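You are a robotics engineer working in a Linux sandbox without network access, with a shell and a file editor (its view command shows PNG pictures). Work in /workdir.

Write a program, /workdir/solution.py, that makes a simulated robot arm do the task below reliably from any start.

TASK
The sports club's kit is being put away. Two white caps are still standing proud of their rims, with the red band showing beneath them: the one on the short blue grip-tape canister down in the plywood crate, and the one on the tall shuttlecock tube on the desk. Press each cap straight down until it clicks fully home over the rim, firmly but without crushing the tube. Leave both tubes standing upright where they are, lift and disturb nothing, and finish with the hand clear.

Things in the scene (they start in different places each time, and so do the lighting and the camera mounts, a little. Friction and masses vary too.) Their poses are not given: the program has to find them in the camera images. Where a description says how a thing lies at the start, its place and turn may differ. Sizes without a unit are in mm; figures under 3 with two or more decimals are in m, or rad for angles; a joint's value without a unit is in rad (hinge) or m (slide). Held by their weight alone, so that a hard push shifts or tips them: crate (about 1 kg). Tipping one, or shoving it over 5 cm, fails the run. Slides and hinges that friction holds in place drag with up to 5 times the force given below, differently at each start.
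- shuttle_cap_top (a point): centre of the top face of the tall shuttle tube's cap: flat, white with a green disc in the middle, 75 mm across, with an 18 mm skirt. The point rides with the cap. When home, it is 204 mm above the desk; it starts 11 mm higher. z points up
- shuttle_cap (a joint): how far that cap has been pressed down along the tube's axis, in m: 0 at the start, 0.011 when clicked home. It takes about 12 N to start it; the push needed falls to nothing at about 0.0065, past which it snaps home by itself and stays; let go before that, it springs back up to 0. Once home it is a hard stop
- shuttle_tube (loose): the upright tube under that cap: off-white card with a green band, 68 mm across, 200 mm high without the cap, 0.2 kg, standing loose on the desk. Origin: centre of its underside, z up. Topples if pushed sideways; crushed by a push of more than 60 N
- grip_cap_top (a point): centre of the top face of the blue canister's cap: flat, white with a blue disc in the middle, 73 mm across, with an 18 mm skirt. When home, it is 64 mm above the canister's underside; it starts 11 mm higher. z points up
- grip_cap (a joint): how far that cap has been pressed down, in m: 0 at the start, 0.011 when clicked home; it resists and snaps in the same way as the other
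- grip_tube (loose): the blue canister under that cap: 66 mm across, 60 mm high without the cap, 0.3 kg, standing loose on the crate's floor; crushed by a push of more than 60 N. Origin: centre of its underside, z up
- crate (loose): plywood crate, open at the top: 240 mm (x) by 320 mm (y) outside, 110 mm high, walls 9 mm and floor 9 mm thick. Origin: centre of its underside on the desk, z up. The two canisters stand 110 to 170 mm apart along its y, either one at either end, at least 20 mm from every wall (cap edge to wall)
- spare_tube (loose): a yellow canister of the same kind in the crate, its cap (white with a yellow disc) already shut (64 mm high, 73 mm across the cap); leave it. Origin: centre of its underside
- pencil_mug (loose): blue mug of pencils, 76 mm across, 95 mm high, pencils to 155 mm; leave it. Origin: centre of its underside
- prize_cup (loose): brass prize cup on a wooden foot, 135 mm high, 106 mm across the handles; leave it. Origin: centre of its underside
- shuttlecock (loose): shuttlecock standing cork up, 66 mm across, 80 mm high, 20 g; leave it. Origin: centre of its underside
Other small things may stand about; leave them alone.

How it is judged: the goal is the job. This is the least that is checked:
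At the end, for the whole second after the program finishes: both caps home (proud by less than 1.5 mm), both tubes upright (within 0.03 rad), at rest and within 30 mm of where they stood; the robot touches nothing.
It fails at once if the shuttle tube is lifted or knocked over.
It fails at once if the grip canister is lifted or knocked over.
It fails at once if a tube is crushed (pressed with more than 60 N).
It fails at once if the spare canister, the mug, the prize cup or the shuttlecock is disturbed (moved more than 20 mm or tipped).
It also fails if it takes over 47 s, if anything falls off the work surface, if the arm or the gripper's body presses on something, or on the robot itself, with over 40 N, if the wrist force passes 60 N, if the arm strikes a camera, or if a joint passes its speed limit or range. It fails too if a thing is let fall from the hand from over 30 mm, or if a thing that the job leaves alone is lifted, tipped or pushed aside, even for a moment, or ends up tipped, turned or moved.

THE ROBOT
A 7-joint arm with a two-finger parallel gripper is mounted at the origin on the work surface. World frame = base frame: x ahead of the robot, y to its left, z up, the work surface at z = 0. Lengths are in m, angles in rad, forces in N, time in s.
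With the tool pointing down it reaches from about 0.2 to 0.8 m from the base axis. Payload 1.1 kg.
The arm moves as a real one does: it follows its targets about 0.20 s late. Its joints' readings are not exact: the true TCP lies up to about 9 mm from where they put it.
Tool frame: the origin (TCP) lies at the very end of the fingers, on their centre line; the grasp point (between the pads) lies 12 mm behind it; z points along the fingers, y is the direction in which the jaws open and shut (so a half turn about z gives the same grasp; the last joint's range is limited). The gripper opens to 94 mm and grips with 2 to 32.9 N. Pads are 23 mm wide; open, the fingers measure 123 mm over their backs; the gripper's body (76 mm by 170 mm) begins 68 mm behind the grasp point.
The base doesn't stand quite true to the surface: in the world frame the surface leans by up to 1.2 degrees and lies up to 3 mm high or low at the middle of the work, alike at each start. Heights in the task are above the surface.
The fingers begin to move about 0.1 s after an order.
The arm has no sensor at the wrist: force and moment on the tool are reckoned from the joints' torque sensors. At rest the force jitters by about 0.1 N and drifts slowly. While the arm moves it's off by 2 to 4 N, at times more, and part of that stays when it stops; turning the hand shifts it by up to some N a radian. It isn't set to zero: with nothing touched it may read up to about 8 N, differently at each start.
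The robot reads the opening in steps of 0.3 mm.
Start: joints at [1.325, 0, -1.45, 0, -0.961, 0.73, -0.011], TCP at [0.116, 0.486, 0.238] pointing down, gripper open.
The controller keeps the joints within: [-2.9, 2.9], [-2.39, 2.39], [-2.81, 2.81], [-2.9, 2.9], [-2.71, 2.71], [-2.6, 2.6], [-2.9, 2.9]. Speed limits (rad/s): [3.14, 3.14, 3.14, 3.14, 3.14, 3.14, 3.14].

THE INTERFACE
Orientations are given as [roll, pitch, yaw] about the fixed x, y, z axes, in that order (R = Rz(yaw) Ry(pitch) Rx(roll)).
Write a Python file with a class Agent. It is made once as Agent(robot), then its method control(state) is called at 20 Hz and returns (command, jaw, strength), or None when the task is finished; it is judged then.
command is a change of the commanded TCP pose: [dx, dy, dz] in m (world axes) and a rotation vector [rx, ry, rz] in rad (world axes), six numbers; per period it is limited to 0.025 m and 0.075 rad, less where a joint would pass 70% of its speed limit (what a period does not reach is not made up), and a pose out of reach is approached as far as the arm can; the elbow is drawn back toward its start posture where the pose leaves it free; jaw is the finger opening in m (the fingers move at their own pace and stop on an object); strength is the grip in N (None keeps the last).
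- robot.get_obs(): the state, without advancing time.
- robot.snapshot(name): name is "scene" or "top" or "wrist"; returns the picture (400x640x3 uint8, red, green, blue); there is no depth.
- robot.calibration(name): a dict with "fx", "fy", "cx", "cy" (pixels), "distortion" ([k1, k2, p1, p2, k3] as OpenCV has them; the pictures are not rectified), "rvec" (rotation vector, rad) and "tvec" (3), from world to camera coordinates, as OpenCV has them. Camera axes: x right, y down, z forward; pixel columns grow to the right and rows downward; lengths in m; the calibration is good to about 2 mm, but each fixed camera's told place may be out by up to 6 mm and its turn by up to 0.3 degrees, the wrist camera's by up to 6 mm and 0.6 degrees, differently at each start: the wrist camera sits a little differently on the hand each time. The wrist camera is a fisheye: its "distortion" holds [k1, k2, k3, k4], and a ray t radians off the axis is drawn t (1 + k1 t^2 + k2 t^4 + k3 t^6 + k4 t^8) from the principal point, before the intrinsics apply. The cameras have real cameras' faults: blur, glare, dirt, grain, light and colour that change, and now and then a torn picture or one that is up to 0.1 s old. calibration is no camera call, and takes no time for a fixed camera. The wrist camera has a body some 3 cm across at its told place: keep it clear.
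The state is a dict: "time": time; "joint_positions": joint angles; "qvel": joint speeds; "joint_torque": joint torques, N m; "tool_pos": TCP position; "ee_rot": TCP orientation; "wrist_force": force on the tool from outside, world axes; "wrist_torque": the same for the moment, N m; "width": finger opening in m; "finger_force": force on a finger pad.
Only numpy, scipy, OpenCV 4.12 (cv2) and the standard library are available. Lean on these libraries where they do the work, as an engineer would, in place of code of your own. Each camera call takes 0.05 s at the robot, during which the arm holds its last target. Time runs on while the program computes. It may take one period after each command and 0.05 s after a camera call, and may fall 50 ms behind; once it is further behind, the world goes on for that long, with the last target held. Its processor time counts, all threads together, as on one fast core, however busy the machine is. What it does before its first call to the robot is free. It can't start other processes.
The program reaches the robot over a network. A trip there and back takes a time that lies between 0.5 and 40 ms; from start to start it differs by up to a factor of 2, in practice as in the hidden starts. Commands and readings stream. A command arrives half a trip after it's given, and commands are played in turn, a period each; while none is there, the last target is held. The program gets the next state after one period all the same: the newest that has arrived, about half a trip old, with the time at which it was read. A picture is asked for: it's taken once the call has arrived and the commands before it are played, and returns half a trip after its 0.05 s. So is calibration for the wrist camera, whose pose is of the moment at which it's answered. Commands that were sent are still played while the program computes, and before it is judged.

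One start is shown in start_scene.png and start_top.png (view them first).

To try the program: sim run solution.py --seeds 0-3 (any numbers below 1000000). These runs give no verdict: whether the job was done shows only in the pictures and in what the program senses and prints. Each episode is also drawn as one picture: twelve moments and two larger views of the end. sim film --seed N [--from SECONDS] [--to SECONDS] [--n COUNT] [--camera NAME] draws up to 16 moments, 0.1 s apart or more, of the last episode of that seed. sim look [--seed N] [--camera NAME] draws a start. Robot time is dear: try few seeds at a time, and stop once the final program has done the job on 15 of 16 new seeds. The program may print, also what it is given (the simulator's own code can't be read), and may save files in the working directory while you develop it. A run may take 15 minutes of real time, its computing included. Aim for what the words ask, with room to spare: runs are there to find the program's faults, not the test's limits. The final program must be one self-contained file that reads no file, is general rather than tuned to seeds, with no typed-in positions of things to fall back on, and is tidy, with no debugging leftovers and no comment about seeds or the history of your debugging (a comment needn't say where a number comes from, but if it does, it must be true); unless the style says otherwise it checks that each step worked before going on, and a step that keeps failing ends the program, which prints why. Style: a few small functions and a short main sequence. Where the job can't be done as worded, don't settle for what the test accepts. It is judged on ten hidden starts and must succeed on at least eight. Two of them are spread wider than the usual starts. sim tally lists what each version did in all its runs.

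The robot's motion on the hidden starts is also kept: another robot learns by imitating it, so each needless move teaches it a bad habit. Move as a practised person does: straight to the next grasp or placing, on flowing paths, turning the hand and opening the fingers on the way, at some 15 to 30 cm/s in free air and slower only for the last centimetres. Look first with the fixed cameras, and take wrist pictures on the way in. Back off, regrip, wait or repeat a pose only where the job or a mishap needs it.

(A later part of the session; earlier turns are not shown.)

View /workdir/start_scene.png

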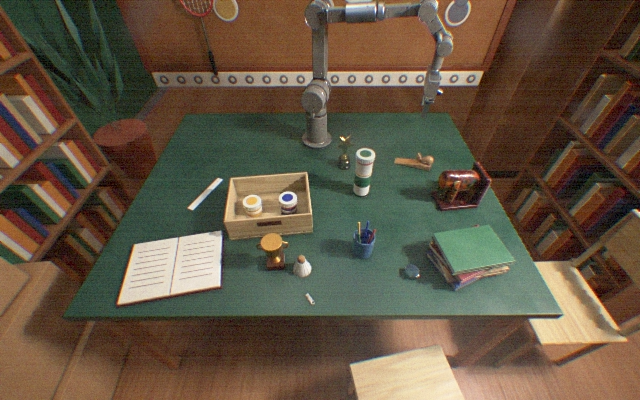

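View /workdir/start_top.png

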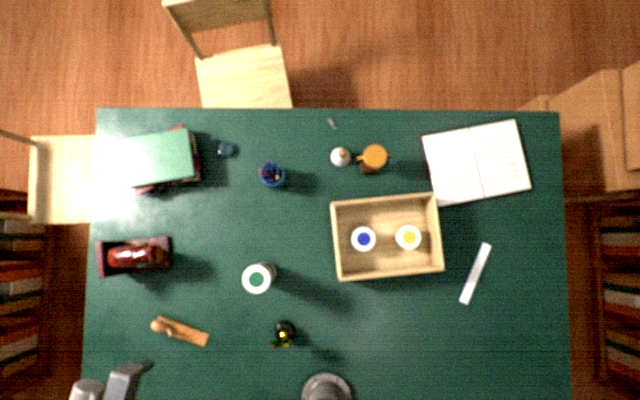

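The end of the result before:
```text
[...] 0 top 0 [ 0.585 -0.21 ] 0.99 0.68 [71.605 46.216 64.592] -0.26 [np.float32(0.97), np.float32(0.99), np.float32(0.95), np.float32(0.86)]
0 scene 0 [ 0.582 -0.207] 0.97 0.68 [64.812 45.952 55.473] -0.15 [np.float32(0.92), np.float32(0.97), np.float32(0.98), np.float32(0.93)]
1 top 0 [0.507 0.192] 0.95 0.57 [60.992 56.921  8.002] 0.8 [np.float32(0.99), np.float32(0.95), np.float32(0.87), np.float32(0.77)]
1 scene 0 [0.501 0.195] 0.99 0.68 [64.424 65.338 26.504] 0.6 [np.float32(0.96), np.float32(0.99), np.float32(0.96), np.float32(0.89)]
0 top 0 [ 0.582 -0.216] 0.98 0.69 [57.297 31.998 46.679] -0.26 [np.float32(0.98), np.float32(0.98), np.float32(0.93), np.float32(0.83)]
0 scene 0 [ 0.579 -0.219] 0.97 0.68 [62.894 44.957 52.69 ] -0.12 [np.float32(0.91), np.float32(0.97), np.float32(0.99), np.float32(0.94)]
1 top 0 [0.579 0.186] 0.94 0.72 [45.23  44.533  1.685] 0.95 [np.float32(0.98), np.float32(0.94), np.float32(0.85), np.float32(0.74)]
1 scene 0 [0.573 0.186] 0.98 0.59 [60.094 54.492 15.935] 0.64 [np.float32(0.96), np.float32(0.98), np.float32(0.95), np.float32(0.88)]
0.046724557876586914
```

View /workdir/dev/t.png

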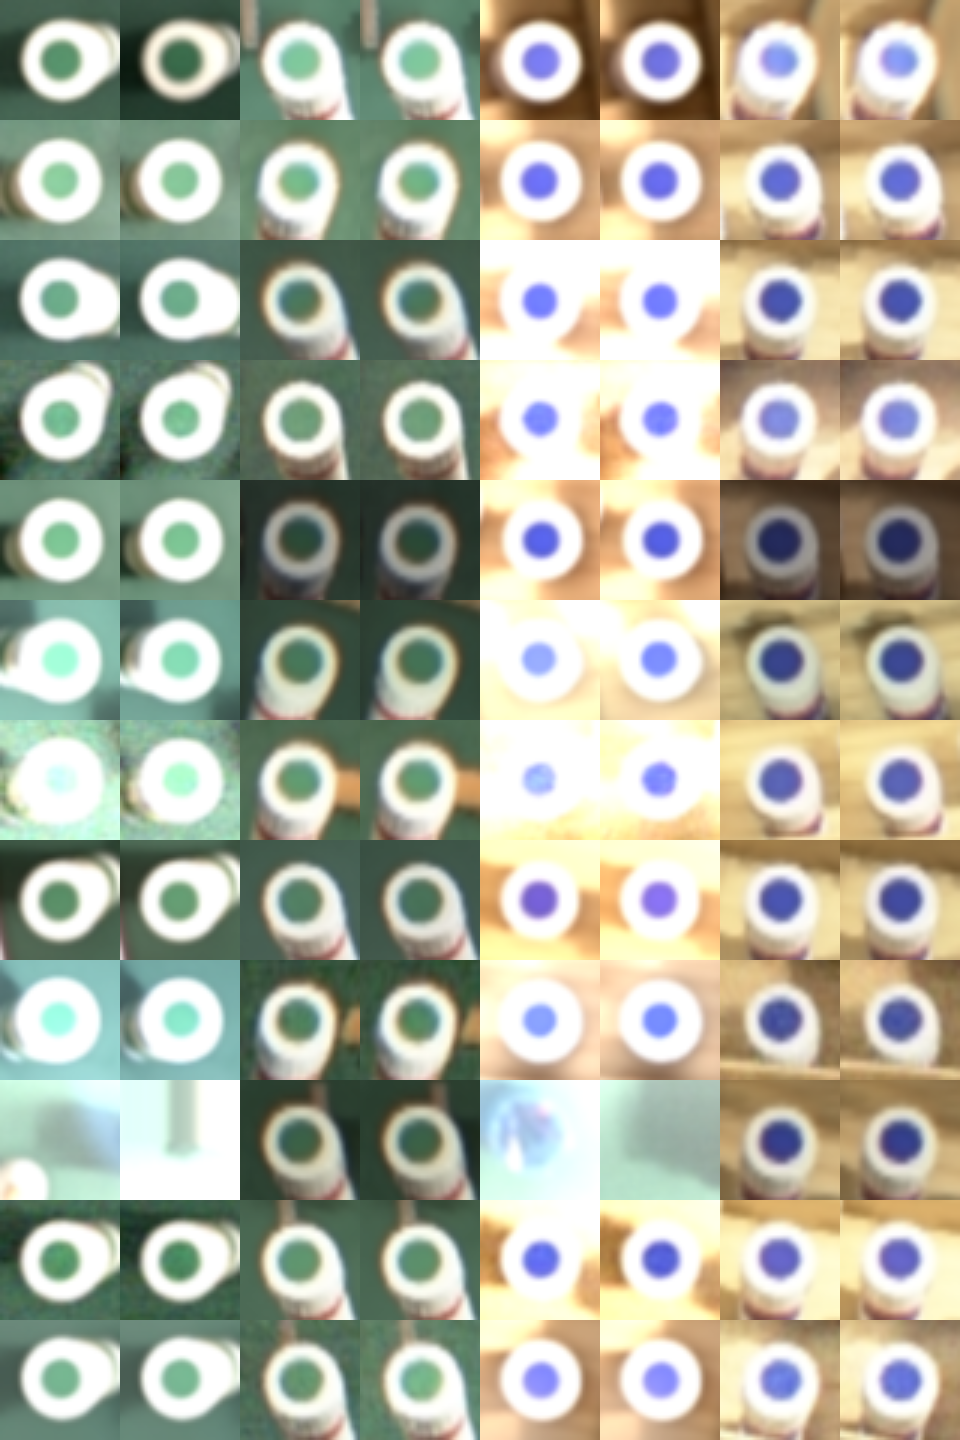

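```bash
cd /workdir; cat > solution.py <<'E'
"""Press two proud caps home with the closed fingertips."""
from collections import namedtuple

import cv2
import numpy as np
from scipy.interpolate import BPoly
from scipy.spatial.transform import Rotation

Cap = namedtuple("Cap", "name height blue")     # height: of the top face while proud
CAPS = (Cap("shuttle tube", 0.215, False), Cap("grip canister", 0.084, True))

DT = 0.05
UP = np.array([0.0, 0.0, 1.0])
REACH_CENTRE, REACH_HALF_SIZE = np.array([0.5, 0.0]), np.array([0.36, 0.66])
DISC_RADIUS, RING_RADIUS = 0.0195, 0.033
GOOD_MATCH = 0.84

FREE_SPEED, LOOK_SPEED, PRESS_SPEED, ACCEL = 0.28, 0.13, 0.015, 0.7
HOVER = 0.022


class Failure(Exception):
    """A step did not work; the message says why."""


def plane_view(picture, cal, corner, size, step):
    """Resample a picture onto a level grid: columns along x, rows along y, from corner."""
    rot = Rotation.from_rotvec(cal["rvec"]).as_matrix()
    grid_to_camera = np.column_stack([rot[:, :2] * step, rot @ corner + cal["tvec"]])
    k = np.array([[cal["fx"], 0, cal["cx"]], [0, cal["fy"], cal["cy"]], [0, 0, 1]])
    model = cv2.fisheye if len(cal["distortion"]) == 4 else cv2
    maps = model.initUndistortRectifyMap(k, np.asarray(cal["distortion"], float),
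                                         np.linalg.inv(grid_to_camera), np.eye(3), size, cv2.CV_32FC1)
    return cv2.remap(picture, *maps, cv2.INTER_LINEAR).astype(np.float32)


def match_cap(picture, cal, cap, centre, half_size, step):
    """Best match of the cap's coloured disc in its white ring: (score up to 1, position)."""
    corner = np.append(centre - half_size, cap.height)
    view = plane_view(picture, cal, corner, tuple(int(n) for n in 2 * half_size / step), step)
    n = int(RING_RADIUS / step)
    radius = np.hypot(*np.mgrid[-n:n + 1, -n:n + 1]) * step
    window = (radius < RING_RADIUS) / np.sum(radius < RING_RADIUS)
    pattern = np.clip((radius - DISC_RADIUS) / 0.008, -0.5, 0.5)
    pattern -= np.sum(pattern * window)
    pattern /= np.sqrt(np.sum(pattern ** 2 * window))
    # Both discs are dark in red; what they take out of green and blue tells them apart.
    dark_r, dark_g, dark_b = cv2.split(cv2.filter2D(view, -1, pattern * window))
    red = view[..., 0]
    variance = cv2.filter2D(red ** 2, -1, window) - cv2.filter2D(red, -1, window) ** 2
    score = dark_r / np.sqrt(np.maximum(variance, 0) + 9)
    peak = score == cv2.dilate(score, np.ones((n | 1, n | 1)))
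    score *= peak & ((dark_g - dark_b > 0.22 * dark_r) == cap.blue)
    _, best, _, pixel = cv2.minMaxLoc(score)
    return best, corner + step * np.array([*pixel, 0])


class Agent:
    def __init__(self, robot):
        self.robot = robot
        self.steps = self.main()
        self.state = self.target = self.rotation = None

    def control(self, state):
        self.state = state
        if self.target is None:
            self.target = np.array(state["tool_pos"])
            self.rotation = Rotation.from_euler("xyz", state["ee_rot"])
        try:
            return next(self.steps, None)
        except Failure as failure:
            print("Stopped:", failure)
            return None

    def command(self, position, rotation=None):
        rotation = self.rotation if rotation is None else rotation
        change = np.r_[position - self.target, (rotation * self.rotation.inv()).as_rotvec()]
        self.target, self.rotation = position, rotation
        return change, 0.0, 15.0

    def glide(self, controls, start_speed, end_speed, rotation=None):
        curve = BPoly(np.array([self.target, *controls])[:, None], [0, 1])(np.linspace(0, 1, 200))
        along = np.r_[0, np.cumsum(np.linalg.norm(np.diff(curve, axis=0), axis=1))]
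        speed = np.sqrt(np.minimum(start_speed ** 2 + 2 * ACCEL * along,
                                   end_speed ** 2 + 2 * ACCEL * (along[-1] - along))).clip(max=FREE_SPEED)
        times = np.r_[0, np.cumsum(2 * np.diff(along) / (speed[1:] + speed[:-1]))]
        first = self.rotation
        turn = np.zeros(3) if rotation is None else (rotation * first.inv()).as_rotvec()
        for share in np.linspace(0, 1, max(round(times[-1] / DT), 1) + 1)[1:]:
            position = np.array([np.interp(share * times[-1], times, axis) for axis in curve.T])
            yield self.command(position, Rotation.from_rotvec(turn * share ** 2 * (3 - 2 * share)) * first)

    def locate(self):
        views = [(self.robot.snapshot(c), self.robot.calibration(c)) for c in ("top", "scene")]
        tops = {}
        for cap in CAPS:
            found = [match_cap(*view, cap, REACH_CENTRE, REACH_HALF_SIZE, 0.003) for view in views]
            print(found)
            tops[cap] = np.mean([p for s, p in found if s > GOOD_MATCH], axis=0)
        return tops

    def refine(self, cap, top):
        cal = self.robot.calibration("wrist")
        picture = self.robot.snapshot("wrist")
        score, seen = match_cap(picture, cal, cap, top[:2], np.full(2, 0.07), 0.001)
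        print(score, seen - top)
        self.wrist = picture, cal, top, self.state, self.robot.get_obs()
        return top

    def press(self, top):
        rest = self.state["wrist_force"][2]
        while self.state["wrist_force"][2] - rest < 24 and self.target[2] > top[2] - 0.05:
            yield self.command(self.target - PRESS_SPEED * DT * UP)
        for _ in range(8):
            yield self.command(self.target + (0.002 if self.state["wrist_force"][2] - rest > 35 else 0) * UP)

    def main(self):
        tops = self.locate()
        for cap in sorted(CAPS, key=lambda c: np.linalg.norm((tops[c] - self.target)[:2])):
            top = tops[cap]
            bearing = np.arctan2(top[1], top[0])
            outward = np.array([np.cos(bearing), np.sin(bearing), 0])
            look = top + 0.075 * UP - 0.025 * outward
            slope = UP - 0.3 * outward
            lift = np.r_[self.target[:2], max(self.target[2] + 0.08, look[2] + 0.05)]
            yield from self.glide([lift, look + 0.10 * slope, look + 0.05 * slope, look], 0, LOOK_SPEED,
                                  Rotation.from_euler("xyz", [np.pi, 0, bearing - np.pi]))
            top = self.refine(cap, top)
            yield from self.glide([look - 0.015 * slope, top + (HOVER + 0.015) * UP, top + HOVER * UP],
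                                  LOOK_SPEED, PRESS_SPEED)
            yield from self.press(top)
        yield from self.glide([self.target + 0.10 * UP], 0, 0)
E
cat > mkdev.sh <<'E'
cat solution.py - > devrun.py <<'P'

import pickle
_A=Agent
class Agent(_A):
    def __init__(s,robot):
        s.log=[]; s.ws=[]; s.wrist=None; s.pics=[]
        class Tap:
            def __getattr__(t,n): return getattr(robot,n)
            def snapshot(t,n):
                p=robot.snapshot(n); s.pics.append((n,p,len(s.log))); return p
        super().__init__(Tap())
    def control(s,st):
        out=super().control(st)
        s.log.append((st,s.target.copy()))
        if s.wrist is not None: s.ws.append(s.wrist); s.wrist=None
        if out is None:
            n=int(abs(s.log[0][0]['joint_torque'][1])*1e4); print('log',n)
            pickle.dump(dict(log=s.log,ws=s.ws,pics=s.pics),open(f'dev/r{n}.pkl','wb'))
        return out
P
E
sh mkdev.sh; sim run devrun.py --seeds 0-1; ls pics; python3 -c "import matplotlib"
```

```text
seed 0: ran (14.97 s, 0.08 s of it while the program computed)
  peaks (forces smoothed over 0.04 s; joint_speed as a share of its limit): {'wrist_N': 34.72, 'joint_speed': 0.19}
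  printed:
    [(0.9919096231460571, array([ 0.581, -0.216,  0.215])), (0.9677995443344116, array([ 0.581, -0.219,  0.215]))]
    [(0.9460343718528748, array([0.578, 0.186, 0.084])), (0.9701650738716125, array([0.572, 0.186, 0.084]))]
    0.9569299221038818 [-0.006  0.007  0.   ]
    0.9515722393989563 [-0.003  0.014  0.   ]
    log 183106
seed 1: ran (14.56 s)
  peaks (forces smoothed over 0.04 s; joint_speed as a share of its limit): {'wrist_N': 37.38, 'joint_speed': 0.18}
  printed:
    [(0.951621413230896, array([0.533, 0.33 , 0.215])), (0.941811740398407, array([0.545, 0.324, 0.215]))]
    [(0.9137060046195984, array([ 0.56 , -0.174,  0.084])), (0.9629572629928589, array([ 0.575, -0.183,  0.084]))]
    0.8761366605758667 [-0.014  0.007  0.   ]
    0.9366783499717712 [-0.005  0.011  0.   ]
    log 159287
seed 0 drawn, picture: /workdir/pics/film_22_0.png
seed 1 drawn, picture: /workdir/pics/film_22_1.png
2 run
film_22_0.png
film_22_1.png
Traceback (most recent call last):
  File "<string>", line 1, in <module>
    import matplotlib
ModuleNotFoundError: No module named 'matplotlib'
```

View /workdir/pics/film_22_0.png

```bash
cd /workdir; cat > show.py <<'E'
import pickle,sys,numpy as np,cv2
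np.set_printoptions(precision=1,suppress=True,linewidth=200,floatmode='fixed')
d=pickle.load(open(f'dev/r{sys.argv[1]}.pkl','rb'))
for i,(s,t) in enumerate(d['log']):
    if i%int(sys.argv[2])==0: print(i,'%.2f'%s['time'],t*1e3,s['tool_pos']*1e3,s['wrist_force'],'%.0f'%(s['width']*1e3))
E
python3 show.py 183106 1
python3 - <<'E'
import pickle,cv2,numpy as np
from scipy.spatial.transform import Rotation as R
ims=[]
for n in (183106,159287):
    d=pickle.load(open(f'dev/r{n}.pkl','rb'))
    ims.append(np.hstack([w[0][:,:,::-1] for w in d['ws']]))
    for w in d['ws']:
        k=w[1]; p=-R.from_rotvec(k['rvec']).inv().apply(k['tvec'])
        for s in w[3:]: print(s['time'],s['tool_pos'],R.from_euler('xyz',s['ee_rot']).inv().apply(p-s['tool_pos']))
cv2.imwrite('dev/w.png',np.vstack(ims))
E
```

View /workdir/dev/w.png

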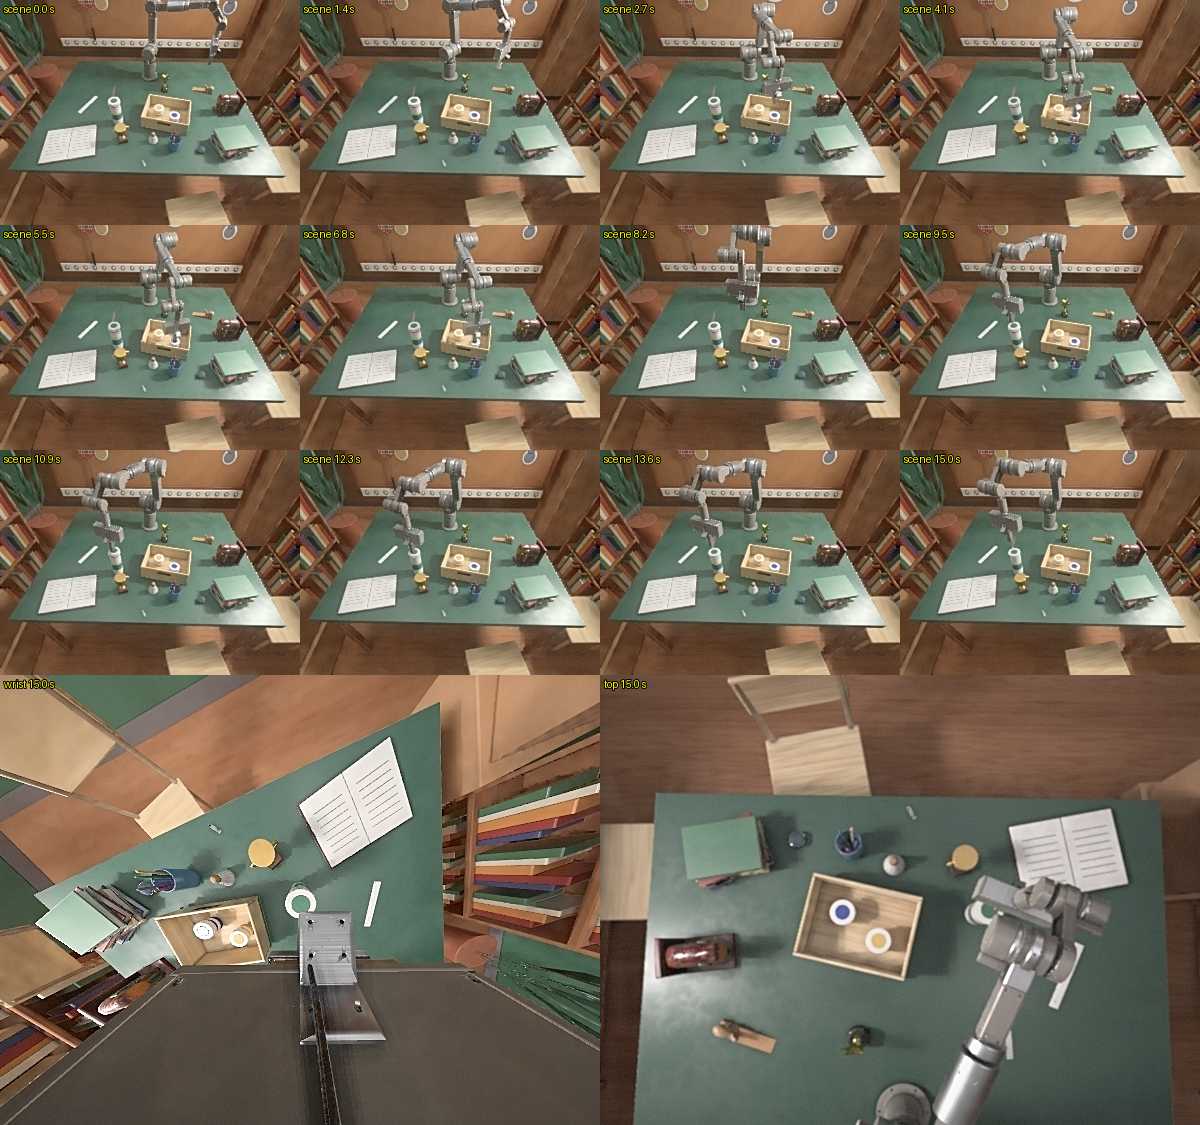

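```text
0 0.00 [116.2 485.8 238.8] [116.2 485.9 237.7] [ 2.4  3.0 -4.9] 94
1 0.26 [116.5 485.6 241.2] [116.2 485.9 237.7] [ 2.3  3.0 -4.9] 94
2 0.31 [117.7 484.7 245.2] [116.2 485.8 237.7] [ 2.3  2.8 -4.9] 94
3 0.36 [120.5 482.5 250.1] [116.2 485.8 237.7] [ 2.3  2.8 -4.9] 91
4 0.41 [125.4 478.7 254.9] [116.2 485.7 237.7] [ 2.4  3.0 -4.9] 83
5 0.46 [132.1 473.5 259.3] [116.0 485.2 238.3] [ 0.9  2.1 -6.5] 73
6 0.51 [140.5 467.0 263.1] [116.2 484.7 240.3] [ 1.2  3.6 -7.3] 64
7 0.56 [150.5 459.2 266.4] [117.9 483.2 243.5] [ 0.6  4.2 -7.4] 53
8 0.61 [161.3 450.9 269.0] [121.4 480.8 248.0] [ 1.5  3.4 -6.3] 43
9 0.66 [172.3 442.4 270.8] [126.9 477.1 252.9] [ 0.2  4.8 -6.0] 33
10 0.71 [183.3 433.9 272.2] [134.0 472.2 257.8] [ 0.2  4.6 -6.1] 23
11 0.76 [194.3 425.4 273.2] [142.5 466.5 262.5] [-0.1  3.5 -6.9] 13
12 0.81 [205.4 416.9 273.8] [152.2 460.5 267.4] [ 1.1  3.2 -5.7] 5
13 0.86 [216.5 408.5 274.2] [162.7 454.1 272.0] [ 1.7  2.8 -5.7] 2
14 0.91 [227.6 400.0 274.3] [173.4 446.8 275.1] [ 0.9  3.6 -5.5] 1
15 0.96 [238.7 391.5 274.2] [184.2 438.6 276.9] [ 2.0  4.9 -6.5] 0
16 1.01 [249.8 383.0 273.8] [195.0 430.0 278.0] [ 1.7  4.0 -5.7] 0
17 1.06 [260.9 374.6 273.3] [205.9 421.4 278.7] [ 1.7  3.9 -5.1] 0
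18 1.11 [272.0 366.1 272.7] [216.8 412.6 279.1] [ 2.2  4.4 -7.0] 0
19 1.16 [283.1 357.7 271.8] [227.7 403.9 279.3] [ 1.7  3.2 -4.3] 0
20 1.21 [294.2 349.3 270.8] [238.9 395.6 279.2] [ 2.8  3.3 -5.3] 0
21 1.26 [305.3 340.9 269.7] [250.0 387.2 278.9] [ 3.2  3.7 -4.3] 0
22 1.31 [316.4 332.6 268.4] [261.1 378.7 278.5] [ 2.0  4.2 -5.6] 0
23 1.36 [327.5 324.2 267.0] [272.3 370.3 277.8] [ 2.4  4.2 -5.3] 0
24 1.41 [338.6 315.9 265.4] [283.3 361.8 277.0] [ 3.2  4.2 -5.4] 0
25 1.46 [349.7 307.6 263.6] [294.2 353.1 276.5] [ 4.3  2.6 -5.6] 0
26 1.51 [360.8 299.4 261.8] [304.9 344.2 276.3] [ 3.9  3.1 -5.6] 0
27 1.56 [371.9 291.2 259.7] [315.4 335.2 276.1] [ 3.0  3.4 -5.1] 0
28 1.61 [383.0 283.0 257.5] [325.8 326.3 274.9] [ 4.1  2.1 -5.9] 0
29 1.66 [394.1 274.8 255.1] [336.6 317.7 272.7] [ 3.3  4.1 -6.2] 0
30 1.71 [405.2 266.7 252.6] [347.1 309.0 269.8] [ 4.2  2.3 -5.1] 0
31 1.76 [416.3 258.7 249.9] [357.5 300.3 266.6] [ 4.2  2.9 -6.5] 0
32 1.81 [427.3 250.7 246.9] [368.2 291.9 263.9] [ 4.7  1.5 -5.1] 0
33 1.86 [438.4 242.8 243.7] [379.2 283.8 261.6] [ 4.7  2.4 -5.1] 0
34 1.91 [449.4 235.0 240.3] [390.3 275.8 259.3] [ 4.7  1.8 -6.0] 0
35 1.96 [460.4 227.2 236.5] [401.4 267.9 256.8] [ 4.7  2.2 -5.3] 0
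36 2.01 [471.4 219.7 232.4] [412.5 260.0 254.1] [ 3.6  1.6 -5.0] 0
37 2.06 [482.4 212.2 227.9] [423.6 252.1 251.2] [ 4.2  0.7 -6.0] 0
38 2.11 [493.2 205.0 222.9] [434.7 244.3 248.1] [ 5.6  1.9 -6.2] 0
39 2.16 [503.9 198.1 217.3] [445.7 236.6 244.6] [ 6.1  1.2 -5.6] 0
40 2.21 [514.4 191.6 210.8] [456.8 229.0 240.9] [ 3.3  1.8 -5.1] 0
41 2.26 [524.6 185.8 203.1] [467.8 221.5 236.8] [ 4.5  0.7 -5.1] 0
42 2.31 [533.9 181.1 194.0] [478.7 214.2 232.3] [ 7.0  0.2 -4.4] 0
43 2.36 [541.2 178.3 184.2] [489.6 207.2 227.2] [ 4.7  0.3 -5.6] 0
44 2.41 [546.1 177.4 174.6] [500.4 200.5 221.3] [ 5.1 -0.1 -4.8] 0
45 2.46 [549.1 177.7 166.0] [510.8 194.4 214.5] [ 6.0 -0.0 -4.8] 0
46 2.51 [551.2 178.3 159.0] [520.4 189.2 206.7] [ 6.1 -1.3 -3.9] 0
47 2.56 [553.7 179.1 152.5] [528.6 185.1 198.1] [ 7.1 -0.6 -4.4] 0
48 2.69 [557.6 180.4 144.9] [543.0 179.9 176.3] [ 5.5 -1.7 -5.2] 0
49 2.74 [562.6 182.0 136.2] [546.4 179.5 171.1] [ 5.6 -0.9 -4.6] 0
50 2.79 [567.2 183.5 128.0] [549.5 179.7 166.8] [ 5.8 -0.8 -3.4] 0
51 2.84 [570.8 184.6 121.0] [552.7 180.3 161.6] [ 5.6 -1.8 -4.1] 0
52 2.89 [573.2 185.4 115.1] [556.0 181.1 154.8] [ 6.6 -0.7 -3.4] 0
53 2.94 [574.5 185.8 110.6] [559.1 181.9 146.2] [ 7.5 -0.7 -2.6] 0
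54 2.99 [574.9 186.0 107.5] [562.0 182.8 137.2] [ 6.0 -0.6 -5.0] 0
55 3.04 [575.0 186.0 106.0] [565.1 183.7 129.0] [ 7.4  0.6 -3.8] 0
56 3.09 [575.0 186.0 105.3] [568.0 184.5 122.1] [ 6.0 -0.8 -4.8] 0
57 3.14 [575.0 186.0 104.5] [570.2 185.2 116.5] [ 6.0 -3.2 -4.8] 0
58 3.19 [575.0 186.0 103.8] [571.7 185.6 112.4] [ 6.6 -1.5 -4.3] 0
59 3.24 [575.0 186.0 103.0] [572.9 185.9 109.8] [ 6.6 -1.3 -3.5] 0
60 3.29 [575.0 186.0 102.3] [573.9 186.2 108.4] [ 5.9 -0.9 -3.7] 0
61 3.34 [575.0 186.0 101.5] [574.8 186.5 107.6] [ 5.5 -1.0 -4.2] 0
62 3.39 [575.0 186.0 100.8] [575.5 186.7 107.1] [ 5.3 -1.4 -4.1] 0
63 3.44 [575.0 186.0 100.0] [576.0 186.8 106.7] [ 4.6 -1.4 -4.4] 0
64 3.49 [575.0 186.0  99.2] [576.5 187.0 106.3] [ 4.0 -0.4 -3.7] 0
65 3.54 [575.0 186.0  98.5] [577.0 187.1 105.8] [ 4.5 -0.1 -4.2] 0
66 3.59 [575.0 186.0  97.8] [577.4 187.2 105.4] [ 5.0 -0.1 -4.6] 0
67 3.64 [575.0 186.0  97.0] [577.7 187.3 104.9] [ 5.3 -1.5 -5.4] 0
68 3.69 [575.0 186.0  96.2] [577.9 187.4 104.2] [ 5.3 -0.8 -4.9] 0
69 3.74 [575.0 186.0  95.5] [577.5 187.2 103.0] [ 5.8 -0.3 -5.1] 0
70 3.79 [575.0 186.0  94.8] [576.9 187.0 101.5] [ 6.7 -1.4 -4.3] 0
71 3.84 [575.0 186.0  94.0] [576.4 186.9 100.1] [ 6.7 -1.5 -4.1] 0
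72 3.89 [575.0 186.0  93.2] [576.0 186.8  98.9] [ 7.2 -1.2 -3.9] 0
73 3.94 [575.0 186.0  92.5] [575.8 186.7  97.8] [ 6.3 -0.5 -4.1] 0
74 3.99 [575.0 186.0  91.8] [575.6 186.6  96.8] [ 6.2 -0.3 -3.3] 0
75 4.04 [575.0 186.0  91.0] [575.5 186.6  95.9] [ 6.5  0.3 -3.8] 0
76 4.09 [575.0 186.0  90.2] [575.4 186.6  95.1] [ 6.8  0.6 -4.0] 0
77 4.14 [575.0 186.0  89.5] [575.3 186.6  94.3] [ 7.3 -0.2 -3.6] 0
78 4.19 [575.0 186.0  88.8] [575.3 186.5  93.5] [ 6.9  0.2 -4.2] 0
79 4.24 [575.0 186.0  88.0] [575.2 186.5  92.7] [ 7.9 -0.8 -3.6] 0
80 4.29 [575.0 186.0  87.2] [575.2 186.5  91.9] [ 7.9 -0.6 -4.4] 0
81 4.34 [575.0 186.0  86.5] [575.2 186.5  91.1] [ 6.7 -0.8 -5.4] 0
82 4.39 [575.0 186.0  85.8] [575.2 186.5  90.3] [ 6.4 -1.1 -5.4] 0
83 4.44 [575.0 186.0  85.0] [575.2 186.5  89.6] [ 7.1 -1.1 -5.1] 0
84 4.49 [575.0 186.0  84.2] [575.2 186.5  88.8] [ 7.4 -1.1 -3.9] 0
85 4.54 [575.0 186.0  83.5] [575.1 186.5  88.0] [ 7.0 -1.1 -3.4] 0
86 4.59 [575.0 186.0  82.7] [575.1 186.5  87.3] [ 6.8 -1.2 -3.8] 0
87 4.64 [575.0 186.0  82.0] [575.1 186.5  86.5] [ 6.1 -1.5 -4.0] 0
88 4.69 [575.0 186.0  81.2] [575.1 186.5  85.8] [ 6.4 -0.7 -3.8] 0
89 4.74 [575.0 186.0  80.5] [575.1 186.5  85.0] [ 6.5 -1.0 -4.0] 0
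90 4.79 [575.0 186.0  79.7] [575.1 186.5  84.3] [ 6.1 -0.9 -4.4] 0
91 4.84 [575.0 186.0  79.0] [575.1 186.5  83.5] [ 6.7 -1.0 -3.9] 0
92 4.89 [575.0 186.0  78.2] [575.1 186.5  82.8] [ 6.6 -0.6 -4.5] 0
93 4.94 [575.0 186.0  77.5] [575.1 186.5  82.0] [ 6.3 -0.3 -4.9] 0
94 4.99 [575.0 186.0  76.7] [575.1 186.5  81.5] [ 5.1 -1.3  0.5] 0
95 5.04 [575.0 186.0  76.0] [575.2 186.5  81.5] [ 4.5 -1.5  1.4] 0
96 5.09 [575.0 186.0  75.2] [575.2 186.5  81.4] [ 3.3 -1.7  3.6] 0
97 5.14 [575.0 186.0  74.5] [575.3 186.6  81.4] [ 2.4 -2.1  5.9] 0
98 5.19 [575.0 186.0  73.7] [575.3 186.6  81.4] [ 1.2 -2.6  8.7] 0
99 5.24 [575.0 186.0  73.0] [575.4 186.6  81.3] [ 0.5 -2.6 10.8] 0
100 5.29 [575.0 186.0  72.2] [575.4 186.6  81.1] [ 0.6 -2.4 10.9] 0
101 5.34 [575.0 186.0  71.5] [575.4 186.6  80.3] [ 1.2 -1.4  7.9] 0
102 5.39 [575.0 186.0  70.7] [575.4 186.6  79.0] [ 3.2 -1.4  5.6] 0
103 5.44 [575.0 186.0  70.0] [575.3 186.5  77.4] [ 4.2 -3.0  2.6] 0
104 5.49 [575.0 186.0  69.2] [575.2 186.5  75.7] [ 5.7 -1.9 -1.1] 0
105 5.54 [575.0 186.0  68.5] [575.3 186.5  74.0] [ 7.0 -1.6 -4.6] 0
106 5.59 [575.0 186.0  67.7] [575.3 186.5  72.4] [ 6.2 -1.1 -4.2] 0
107 5.64 [575.0 186.0  67.0] [575.1 186.5  71.2] [ 6.5 -0.7 -4.5] 0
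108 5.69 [575.0 186.0  66.2] [575.0 186.4  70.4] [ 6.2 -1.9  0.3] 0
109 5.74 [575.0 186.0  65.5] [575.0 186.5  70.3] [ 5.5 -2.2  2.0] 0
110 5.79 [575.0 186.0  64.7] [575.0 186.5  70.3] [ 4.8 -2.3  2.4] 0
111 5.84 [575.0 186.0  64.0] [575.1 186.5  70.3] [ 3.9 -2.2  3.0] 0
112 5.89 [575.0 186.0  63.2] [575.1 186.5  70.2] [ 3.2 -2.5  9.1] 0
113 5.94 [575.0 186.0  62.5] [575.1 186.5  70.2] [ 2.3 -3.0 10.9] 0
114 5.99 [575.0 186.0  61.7] [575.1 186.5  70.2] [ 1.4 -3.0 13.4] 0
115 6.04 [575.0 186.0  61.0] [575.2 186.5  70.2] [ 0.4 -3.3 15.9] 0
116 6.09 [575.0 186.0  60.2] [575.2 186.5  70.1] [-0.4 -3.3 18.0] 0
117 6.14 [575.0 186.0  60.2] [575.2 186.5  70.1] [-1.3 -3.6 20.5] 0
118 6.19 [575.0 186.0  60.2] [575.2 186.5  70.1] [-2.1 -3.9 22.9] 0
119 6.24 [575.0 186.0  60.2] [575.2 186.6  70.1] [-2.9 -4.2 24.9] 0
120 6.29 [575.0 186.0  60.2] [575.3 186.6  70.0] [-3.3 -4.3 26.1] 0
121 6.34 [575.0 186.0  60.2] [575.3 186.6  70.0] [-3.6 -4.2 26.6] 0
122 6.39 [575.0 186.0  60.2] [575.3 186.6  70.0] [-3.8 -4.4 27.1] 0
123 6.44 [575.0 186.0  60.2] [575.3 186.6  70.0] [-4.0 -4.4 27.3] 0
124 6.49 [575.0 186.0  60.2] [575.3 186.6  70.0] [-4.1 -4.4 27.5] 0
125 6.54 [575.0 186.0  62.5] [575.3 186.6  70.0] [-4.2 -4.4 27.7] 0
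126 6.59 [575.0 186.0  64.7] [575.3 186.6  70.0] [-4.3 -4.4 27.7] 0
127 6.64 [575.0 185.9  68.5] [575.3 186.6  70.0] [-4.3 -4.4 27.7] 0
128 6.69 [575.0 185.6  74.6] [575.3 186.6  70.0] [-4.3 -4.4 27.7] 0
129 6.74 [574.9 185.1  82.5] [575.3 186.6  70.0] [-4.7 -4.4 27.8] 0
130 6.79 [574.8 184.0  92.3] [575.3 186.6  70.0] [-5.1 -4.3 27.8] 0
131 6.84 [574.6 182.3 103.8] [575.1 186.5  70.1] [-0.8 -2.9 20.8] 0
132 6.89 [574.3 179.7 116.9] [574.9 186.4  70.4] [ 5.0 -0.1  0.9] 0
133 6.94 [573.9 176.2 130.5] [573.7 185.7  71.5] [ 7.5 -0.8 -6.1] 0
134 6.99 [573.3 171.8 143.9] [571.1 184.0  75.9] [ 7.0 -0.6 -9.5] 0
135 7.04 [572.8 166.6 157.1] [570.1 182.2  84.9] [ 6.2 -0.8 -7.3] 0
136 7.09 [572.1 160.7 169.9] [571.0 180.5  97.7] [ 6.0  0.2 -7.6] 0
137 7.14 [571.3 154.1 182.4] [572.3 178.2 112.6] [ 6.7 -0.1 -7.6] 0
138 7.19 [570.5 146.8 194.4] [573.3 175.0 128.0] [ 7.3  0.2 -8.2] 0
139 7.24 [569.6 138.8 206.1] [573.8 170.9 143.0] [ 8.5 -0.8 -8.3] 0
140 7.29 [568.7 130.2 217.2] [573.6 165.8 157.1] [ 6.0 -2.3 -7.3] 0
141 7.34 [567.7 121.0 228.0] [573.1 159.9 170.5] [ 7.2 -1.0 -6.7] 0
142 7.39 [566.6 111.4 238.2] [572.3 153.2 183.2] [ 7.6 -0.6 -7.1] 0
143 7.44 [565.5 101.2 248.0] [571.5 145.9 195.3] [ 7.7 -1.3 -7.4] 0
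144 7.49 [564.4  90.6 257.3] [570.5 137.9 206.8] [ 7.0  0.7 -5.6] 0
145 7.54 [563.3  79.7 266.2] [569.6 129.3 218.0] [ 6.8 -0.4 -7.6] 0
146 7.59 [562.1  68.3 274.5] [568.6 120.1 228.6] [ 7.5 -0.4 -7.0] 0
147 7.64 [560.9  56.7 282.5] [567.5 110.5 238.8] [ 8.4 -1.0 -6.6] 0
148 7.69 [559.7  44.7 289.9] [566.4 100.4 248.6] [ 8.1 -1.2 -6.5] 0
149 7.74 [558.6  32.5 296.9] [565.3  89.9 257.9] [ 7.9 -0.8 -5.9] 0
150 7.79 [557.4  20.1 303.5] [564.2  79.1 266.8] [ 7.6 -1.4 -6.3] 0
151 7.84 [556.2   7.4 309.6] [563.0  67.9 275.2] [ 7.8 -1.4 -5.8] 0
152 7.89 [555.0  -5.5 315.3] [561.8  56.3 283.2] [ 8.1 -1.6 -6.9] 0
153 7.94 [553.8 -18.6 320.5] [560.6  44.5 290.7] [ 6.3 -3.0 -6.3] 0
154 7.99 [552.7 -31.9 325.2] [559.4  32.3 297.7] [ 7.6 -2.1 -6.5] 0
155 8.04 [551.6 -45.3 329.5] [558.2  20.0 304.3] [ 8.9 -1.1 -6.1] 0
156 8.09 [550.5 -58.9 333.3] [557.0   7.4 310.4] [ 7.7 -1.5 -5.5] 0
157 8.14 [549.5 -72.6 336.6] [555.8  -5.4 316.1] [ 7.2 -1.6 -5.8] 0
158 8.19 [548.6 -86.4 339.3] [554.7 -18.5 321.3] [ 7.8 -3.1 -6.1] 0
159 8.24 [ 547.7 -100.4  341.4] [553.5 -31.6 326.1] [ 7.2 -3.2 -6.4] 0
160 8.29 [ 546.9 -114.4  342.9] [552.3 -45.0 330.9] [ 7.1 -4.0 -5.2] 0
161 8.34 [ 546.3 -128.5  343.6] [551.1 -58.5 335.8] [ 7.4 -3.3 -6.1] 0
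162 8.39 [ 545.8 -142.6  343.4] [549.6 -72.1 340.6] [ 6.7 -2.4 -6.0] 0
163 8.44 [ 545.6 -156.7  342.0] [548.1 -85.7 344.7] [ 7.4 -2.8 -5.4] 0
164 8.49 [ 545.8 -170.5  339.0] [546.6 -99.4 347.4] [ 7.3 -2.5 -5.1] 0
165 8.54 [ 546.6 -183.7  333.9] [ 545.0 -113.1  348.8] [ 6.6 -2.0 -5.0] 0
166 8.59 [ 548.2 -195.1  325.9] [ 544.3 -127.0  349.2] [ 7.1 -3.4 -6.0] 0
167 8.64 [ 550.6 -202.6  315.9] [ 544.1 -140.9  348.6] [ 7.0 -2.5 -3.5] 0
168 8.69 [ 553.2 -206.3  305.9] [ 544.2 -154.7  346.8] [ 6.9 -3.8 -4.4] 0
169 8.74 [ 555.6 -207.9  297.1] [ 544.4 -167.7  343.2] [ 6.9 -3.5 -4.7] 0
170 8.79 [ 557.6 -208.7  290.0] [ 544.9 -179.2  337.8] [ 6.0 -4.2 -5.3] 0
171 8.84 [ 560.0 -209.7  283.5] [ 547.6 -189.2  332.4] [ 6.5 -4.5 -3.5] 0
172 8.97 [ 563.9 -211.1  275.9] [ 554.1 -203.4  311.8] [ 7.2 -6.3 -4.4] 0
173 9.02 [ 568.8 -212.9  267.2] [ 555.0 -205.5  303.9] [ 5.2 -5.6 -5.5] 0
174 9.07 [ 573.4 -214.6  259.0] [ 556.6 -206.8  297.5] [ 5.9 -6.6 -3.2] 0
175 9.12 [ 576.9 -216.0  252.0] [ 559.0 -208.1  291.5] [ 6.1 -5.4 -3.2] 0
176 9.17 [ 579.2 -216.8  246.1] [ 562.4 -209.5  284.9] [ 6.4 -4.9 -3.5] 0
177 9.22 [ 580.5 -217.3  241.6] [ 566.2 -210.9  277.4] [ 5.5 -5.2 -4.1] 0
178 9.27 [ 580.9 -217.5  238.5] [ 569.9 -212.4  269.3] [ 6.2 -4.3 -2.5] 0
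179 9.32 [ 581.0 -217.5  237.0] [ 573.2 -213.6  261.3] [ 6.7 -4.0 -3.5] 0
180 9.37 [ 581.0 -217.5  236.2] [ 575.8 -214.6  254.0] [ 7.2 -4.7 -5.4] 0
181 9.42 [ 581.0 -217.5  235.5] [ 577.7 -215.4  248.1] [ 6.2 -6.7 -5.1] 0
182 9.47 [ 581.0 -217.5  234.8] [ 578.9 -215.8  243.7] [ 7.8 -6.1 -5.1] 0
183 9.52 [ 581.0 -217.5  234.0] [ 579.7 -216.1  240.9] [ 7.3 -5.8 -5.1] 0
184 9.57 [ 581.0 -217.5  233.2] [ 580.2 -216.4  239.1] [ 6.0 -5.6 -4.2] 0
185 9.62 [ 581.0 -217.5  232.5] [ 580.7 -216.5  238.1] [ 6.4 -6.0 -3.9] 0
186 9.67 [ 581.0 -217.5  231.7] [ 581.0 -216.6  237.3] [ 5.7 -6.9 -3.3] 0
187 9.72 [ 581.0 -217.5  231.0] [ 581.2 -216.7  236.5] [ 6.3 -6.7 -4.2] 0
188 9.77 [ 581.0 -217.5  230.2] [ 581.3 -216.7  235.7] [ 6.0 -6.6 -3.6] 0
189 9.82 [ 581.0 -217.5  229.5] [ 581.3 -216.8  234.8] [ 7.3 -6.2 -3.1] 0
190 9.87 [ 581.0 -217.5  228.7] [ 581.3 -216.8  233.9] [ 6.9 -5.8 -3.4] 0
191 9.92 [ 581.0 -217.5  228.0] [ 581.3 -216.7  233.1] [ 7.1 -6.4 -1.8] 0
192 9.97 [ 581.0 -217.5  227.2] [ 581.3 -216.7  232.2] [ 6.4 -7.3 -2.6] 0
193 10.02 [ 581.0 -217.5  226.5] [ 581.3 -216.7  231.3] [ 5.7 -6.8 -3.5] 0
194 10.07 [ 581.0 -217.5  225.7] [ 581.3 -216.7  230.5] [ 6.7 -5.7 -3.5] 0
195 10.12 [ 581.0 -217.5  225.0] [ 581.3 -216.7  229.7] [ 7.4 -4.6 -3.2] 0
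196 10.17 [ 581.0 -217.5  224.2] [ 581.2 -217.0  228.9] [ 8.0 -4.7 -3.6] 0
197 10.22 [ 581.0 -217.5  223.5] [ 581.1 -217.3  228.1] [ 7.3 -5.9 -4.2] 0
198 10.27 [ 581.0 -217.5  222.7] [ 581.0 -217.5  227.3] [ 7.6 -6.3 -4.0] 0
199 10.32 [ 581.0 -217.5  222.0] [ 581.0 -217.5  226.6] [ 7.6 -6.1 -3.5] 0
200 10.37 [ 581.0 -217.5  221.2] [ 581.0 -217.5  225.8] [ 6.9 -5.9 -3.0] 0
201 10.42 [ 581.0 -217.5  220.5] [ 581.0 -217.5  225.1] [ 7.2 -5.4 -3.5] 0
202 10.47 [ 581.0 -217.5  219.7] [ 581.0 -217.5  224.3] [ 7.7 -4.5 -4.1] 0
203 10.52 [ 581.0 -217.5  219.0] [ 581.0 -217.5  223.5] [ 6.9 -4.5 -4.2] 0
204 10.57 [ 581.0 -217.5  218.2] [ 581.0 -217.5  222.8] [ 7.1 -5.2 -3.6] 0
205 10.62 [ 581.0 -217.5  217.5] [ 581.0 -217.5  222.0] [ 7.0 -5.1 -3.3] 0
206 10.67 [ 581.0 -217.5  216.7] [ 581.0 -217.5  221.3] [ 7.9 -5.7 -3.2] 0
207 10.72 [ 581.0 -217.5  216.0] [ 581.0 -217.5  220.5] [ 7.2 -5.6 -2.4] 0
208 10.77 [ 581.0 -217.5  215.2] [ 581.0 -217.5  219.8] [ 6.7 -5.1 -3.2] 0
209 10.82 [ 581.0 -217.5  214.5] [ 581.0 -217.5  219.0] [ 6.9 -5.5 -2.6] 0
210 10.87 [ 581.0 -217.5  213.7] [ 581.0 -217.5  218.3] [ 6.5 -5.0 -2.5] 0
211 10.92 [ 581.0 -217.5  213.0] [ 581.0 -217.5  217.5] [ 7.0 -4.7 -3.7] 0
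212 10.97 [ 581.0 -217.5  212.2] [ 581.0 -217.5  216.8] [ 7.5 -4.9 -4.2] 0
213 11.02 [ 581.0 -217.5  211.5] [ 581.0 -217.5  216.0] [ 7.4 -5.3 -4.7] 0
214 11.07 [ 581.0 -217.5  210.7] [ 581.0 -217.5  215.3] [ 6.8 -5.4 -4.4] 0
215 11.12 [ 581.0 -217.5  210.0] [ 581.0 -217.5  214.5] [ 6.2 -6.1 -5.0] 0
216 11.17 [ 581.0 -217.5  209.2] [ 581.0 -217.5  213.8] [ 6.2 -5.9 -5.1] 0
217 11.22 [ 581.0 -217.5  208.5] [ 581.0 -217.5  213.0] [ 6.0 -5.8 -5.3] 0
218 11.27 [ 581.0 -217.5  207.7] [ 581.0 -217.5  212.3] [ 5.4 -5.8 -4.7] 0
219 11.32 [ 581.0 -217.5  207.0] [ 581.0 -217.5  211.5] [ 6.1 -6.0 -4.9] 0
220 11.37 [ 581.0 -217.5  206.2] [ 580.9 -217.7  210.8] [ 5.5 -5.7 -4.4] 0
221 11.42 [ 581.0 -217.5  205.5] [ 580.8 -217.9  210.0] [ 6.4 -5.4 -4.6] 0
222 11.47 [ 581.0 -217.5  204.7] [ 581.0 -217.9  209.8] [ 5.3 -4.8  1.8] 0
223 11.52 [ 581.0 -217.5  204.0] [ 581.4 -218.1  209.8] [ 5.2 -4.5  3.3] 0
224 11.57 [ 581.0 -217.5  203.2] [ 581.6 -218.2  209.8] [ 4.8 -3.9  6.1] 0
225 11.62 [ 581.0 -217.5  202.5] [ 582.0 -218.3  209.8] [ 4.0 -3.7  9.8] 0
226 11.67 [ 581.0 -217.5  201.7] [ 582.3 -218.4  209.8] [ 3.8 -3.9 10.4] 0
227 11.72 [ 581.0 -217.5  201.0] [ 582.5 -218.5  209.3] [ 5.1 -4.1  9.3] 0
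228 11.77 [ 581.0 -217.5  200.2] [ 582.3 -218.5  208.4] [ 4.9 -4.5  7.0] 0
229 11.82 [ 581.0 -217.5  199.5] [ 582.1 -218.4  207.3] [ 6.0 -4.3  4.2] 0
230 11.87 [ 581.0 -217.5  198.7] [ 581.8 -218.3  206.1] [ 6.1 -4.6  0.9] 0
231 11.92 [ 581.0 -217.5  198.0] [ 581.5 -218.1  205.0] [ 8.0 -4.5  0.1] 0
232 11.97 [ 581.0 -217.5  197.2] [ 581.3 -218.1  203.8] [ 7.7 -5.0 -2.1] 0
233 12.02 [ 581.0 -217.5  196.5] [ 581.1 -218.0  202.1] [ 7.2 -7.2 -4.8] 0
234 12.07 [ 581.0 -217.5  195.7] [ 580.9 -217.9  200.3] [ 7.9 -5.8 -4.8] 0
235 12.12 [ 581.0 -217.5  195.0] [ 580.6 -217.8  198.9] [ 7.8 -5.2 -3.7] 0
236 12.17 [ 581.0 -217.5  194.2] [ 580.9 -217.9  198.7] [ 6.4 -5.0  3.0] 0
237 12.22 [ 581.0 -217.5  193.5] [ 581.2 -218.0  198.7] [ 5.8 -4.6  2.1] 0
238 12.27 [ 581.0 -217.5  192.7] [ 581.5 -218.1  198.7] [ 4.3 -3.9  5.8] 0
239 12.32 [ 581.0 -217.5  192.0] [ 581.7 -218.2  198.7] [ 4.0 -3.2  9.6] 0
240 12.37 [ 581.0 -217.5  191.2] [ 582.0 -218.4  198.7] [ 3.1 -3.3 13.0] 0
241 12.42 [ 581.0 -217.5  190.5] [ 582.4 -218.5  198.8] [ 2.0 -3.6 14.9] 0
242 12.47 [ 581.0 -217.5  189.7] [ 582.7 -218.6  198.8] [ 2.4 -3.4 17.7] 0
243 12.52 [ 581.0 -217.5  189.7] [ 583.0 -218.7  198.8] [ 2.6 -3.4 20.3] 0
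244 12.57 [ 581.0 -217.5  189.7] [ 583.3 -218.9  198.8] [ 2.0 -3.1 23.2] 0
245 12.62 [ 581.0 -217.5  189.7] [ 583.6 -219.0  198.8] [ 1.5 -3.1 25.5] 0
246 12.67 [ 581.0 -217.5  189.7] [ 583.9 -219.1  198.8] [ 1.3 -3.2 26.4] 0
247 12.72 [ 581.0 -217.5  189.7] [ 584.1 -219.2  198.9] [ 1.1 -2.9 27.2] 0
248 12.77 [ 581.0 -217.5  189.7] [ 584.2 -219.2  198.9] [ 1.2 -2.5 27.9] 0
249 12.82 [ 581.0 -217.5  189.7] [ 584.3 -219.3  198.9] [ 1.4 -2.5 28.0] 0
250 12.87 [ 581.0 -217.5  189.7] [ 584.4 -219.3  198.9] [ 1.3 -2.9 28.4] 0
251 12.92 [ 581.0 -217.5  190.7] [ 584.4 -219.3  198.9] [ 1.2 -3.0 28.5] 0
252 12.97 [ 581.0 -217.5  193.3] [ 584.4 -219.3  198.9] [ 1.3 -3.2 28.7] 0
253 13.02 [ 581.0 -217.5  197.8] [ 584.4 -219.3  198.9] [ 1.4 -3.1 28.6] 0
254 13.07 [ 581.0 -217.5  204.0] [ 584.4 -219.3  198.9] [ 1.4 -3.1 28.6] 0
255 13.12 [ 581.0 -217.5  212.0] [ 584.4 -219.3  198.9] [ 1.4 -3.1 28.6] 0
256 13.17 [ 581.0 -217.5  221.8] [ 584.3 -219.3  198.9] [ 1.4 -3.5 26.8] 0
257 13.22 [ 581.0 -217.5  233.3] [ 583.5 -218.9  199.0] [ 4.8 -4.7  8.5] 0
258 13.27 [ 581.0 -217.5  246.2] [ 582.3 -218.5  199.4] [ 7.3 -7.0 -7.2] 0
259 13.32 [ 581.0 -217.5  257.7] [ 580.3 -217.7  202.2] [ 6.0 -5.7 -6.6] 0
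260 13.37 [ 581.0 -217.5  267.5] [ 579.2 -217.3  208.7] [ 6.9 -5.4 -7.6] 0
261 13.42 [ 581.0 -217.5  275.5] [ 579.6 -217.4  217.9] [ 6.2 -4.2 -7.6] 0
262 13.47 [ 581.0 -217.5  281.7] [ 580.3 -217.7  228.4] [ 6.2 -6.0 -7.5] 0
263 13.52 [ 581.0 -217.5  286.2] [ 580.9 -217.9  239.1] [ 6.7 -4.8 -6.8] 0
264 13.57 [ 581.0 -217.5  288.8] [ 581.3 -218.1  249.3] [ 6.6 -6.7 -6.5] 0
265 13.62 [ 581.0 -217.5  289.7] [ 581.6 -218.2  258.6] [ 6.8 -6.2 -7.9] 0
266 13.67 [ 581.0 -217.5  289.7] [ 581.8 -218.3  266.6] [ 7.6 -4.0 -6.1] 0
2.5583 [0.52862633 0.18508755 0.19807269] [-0.07311242  0.01094302 -0.15125941]
2.6417 [0.538556   0.18093212 0.18333555] [-0.064677    0.01897398 -0.16610978]
8.8417 [ 0.54755124 -0.18917672  0.33242313] [-0.07303318  0.01073226 -0.15183435]
8.9167 [ 0.55240423 -0.19966728  0.32104576] [-0.06563287  0.01946409 -0.16299463]
2.175 [0.49155107 0.31560519 0.32960378] [-0.0742299   0.00968249 -0.15002018]
2.2583 [0.50493292 0.31438732 0.31738753] [-0.06408628  0.01879592 -0.16201322]
8.3083 [ 0.53367628 -0.15014534  0.1969671 ] [-0.07372217  0.00935718 -0.15013679]
8.3917 [ 0.53795544 -0.16135072  0.18260169] [-0.06647893  0.01980421 -0.16443149]
```

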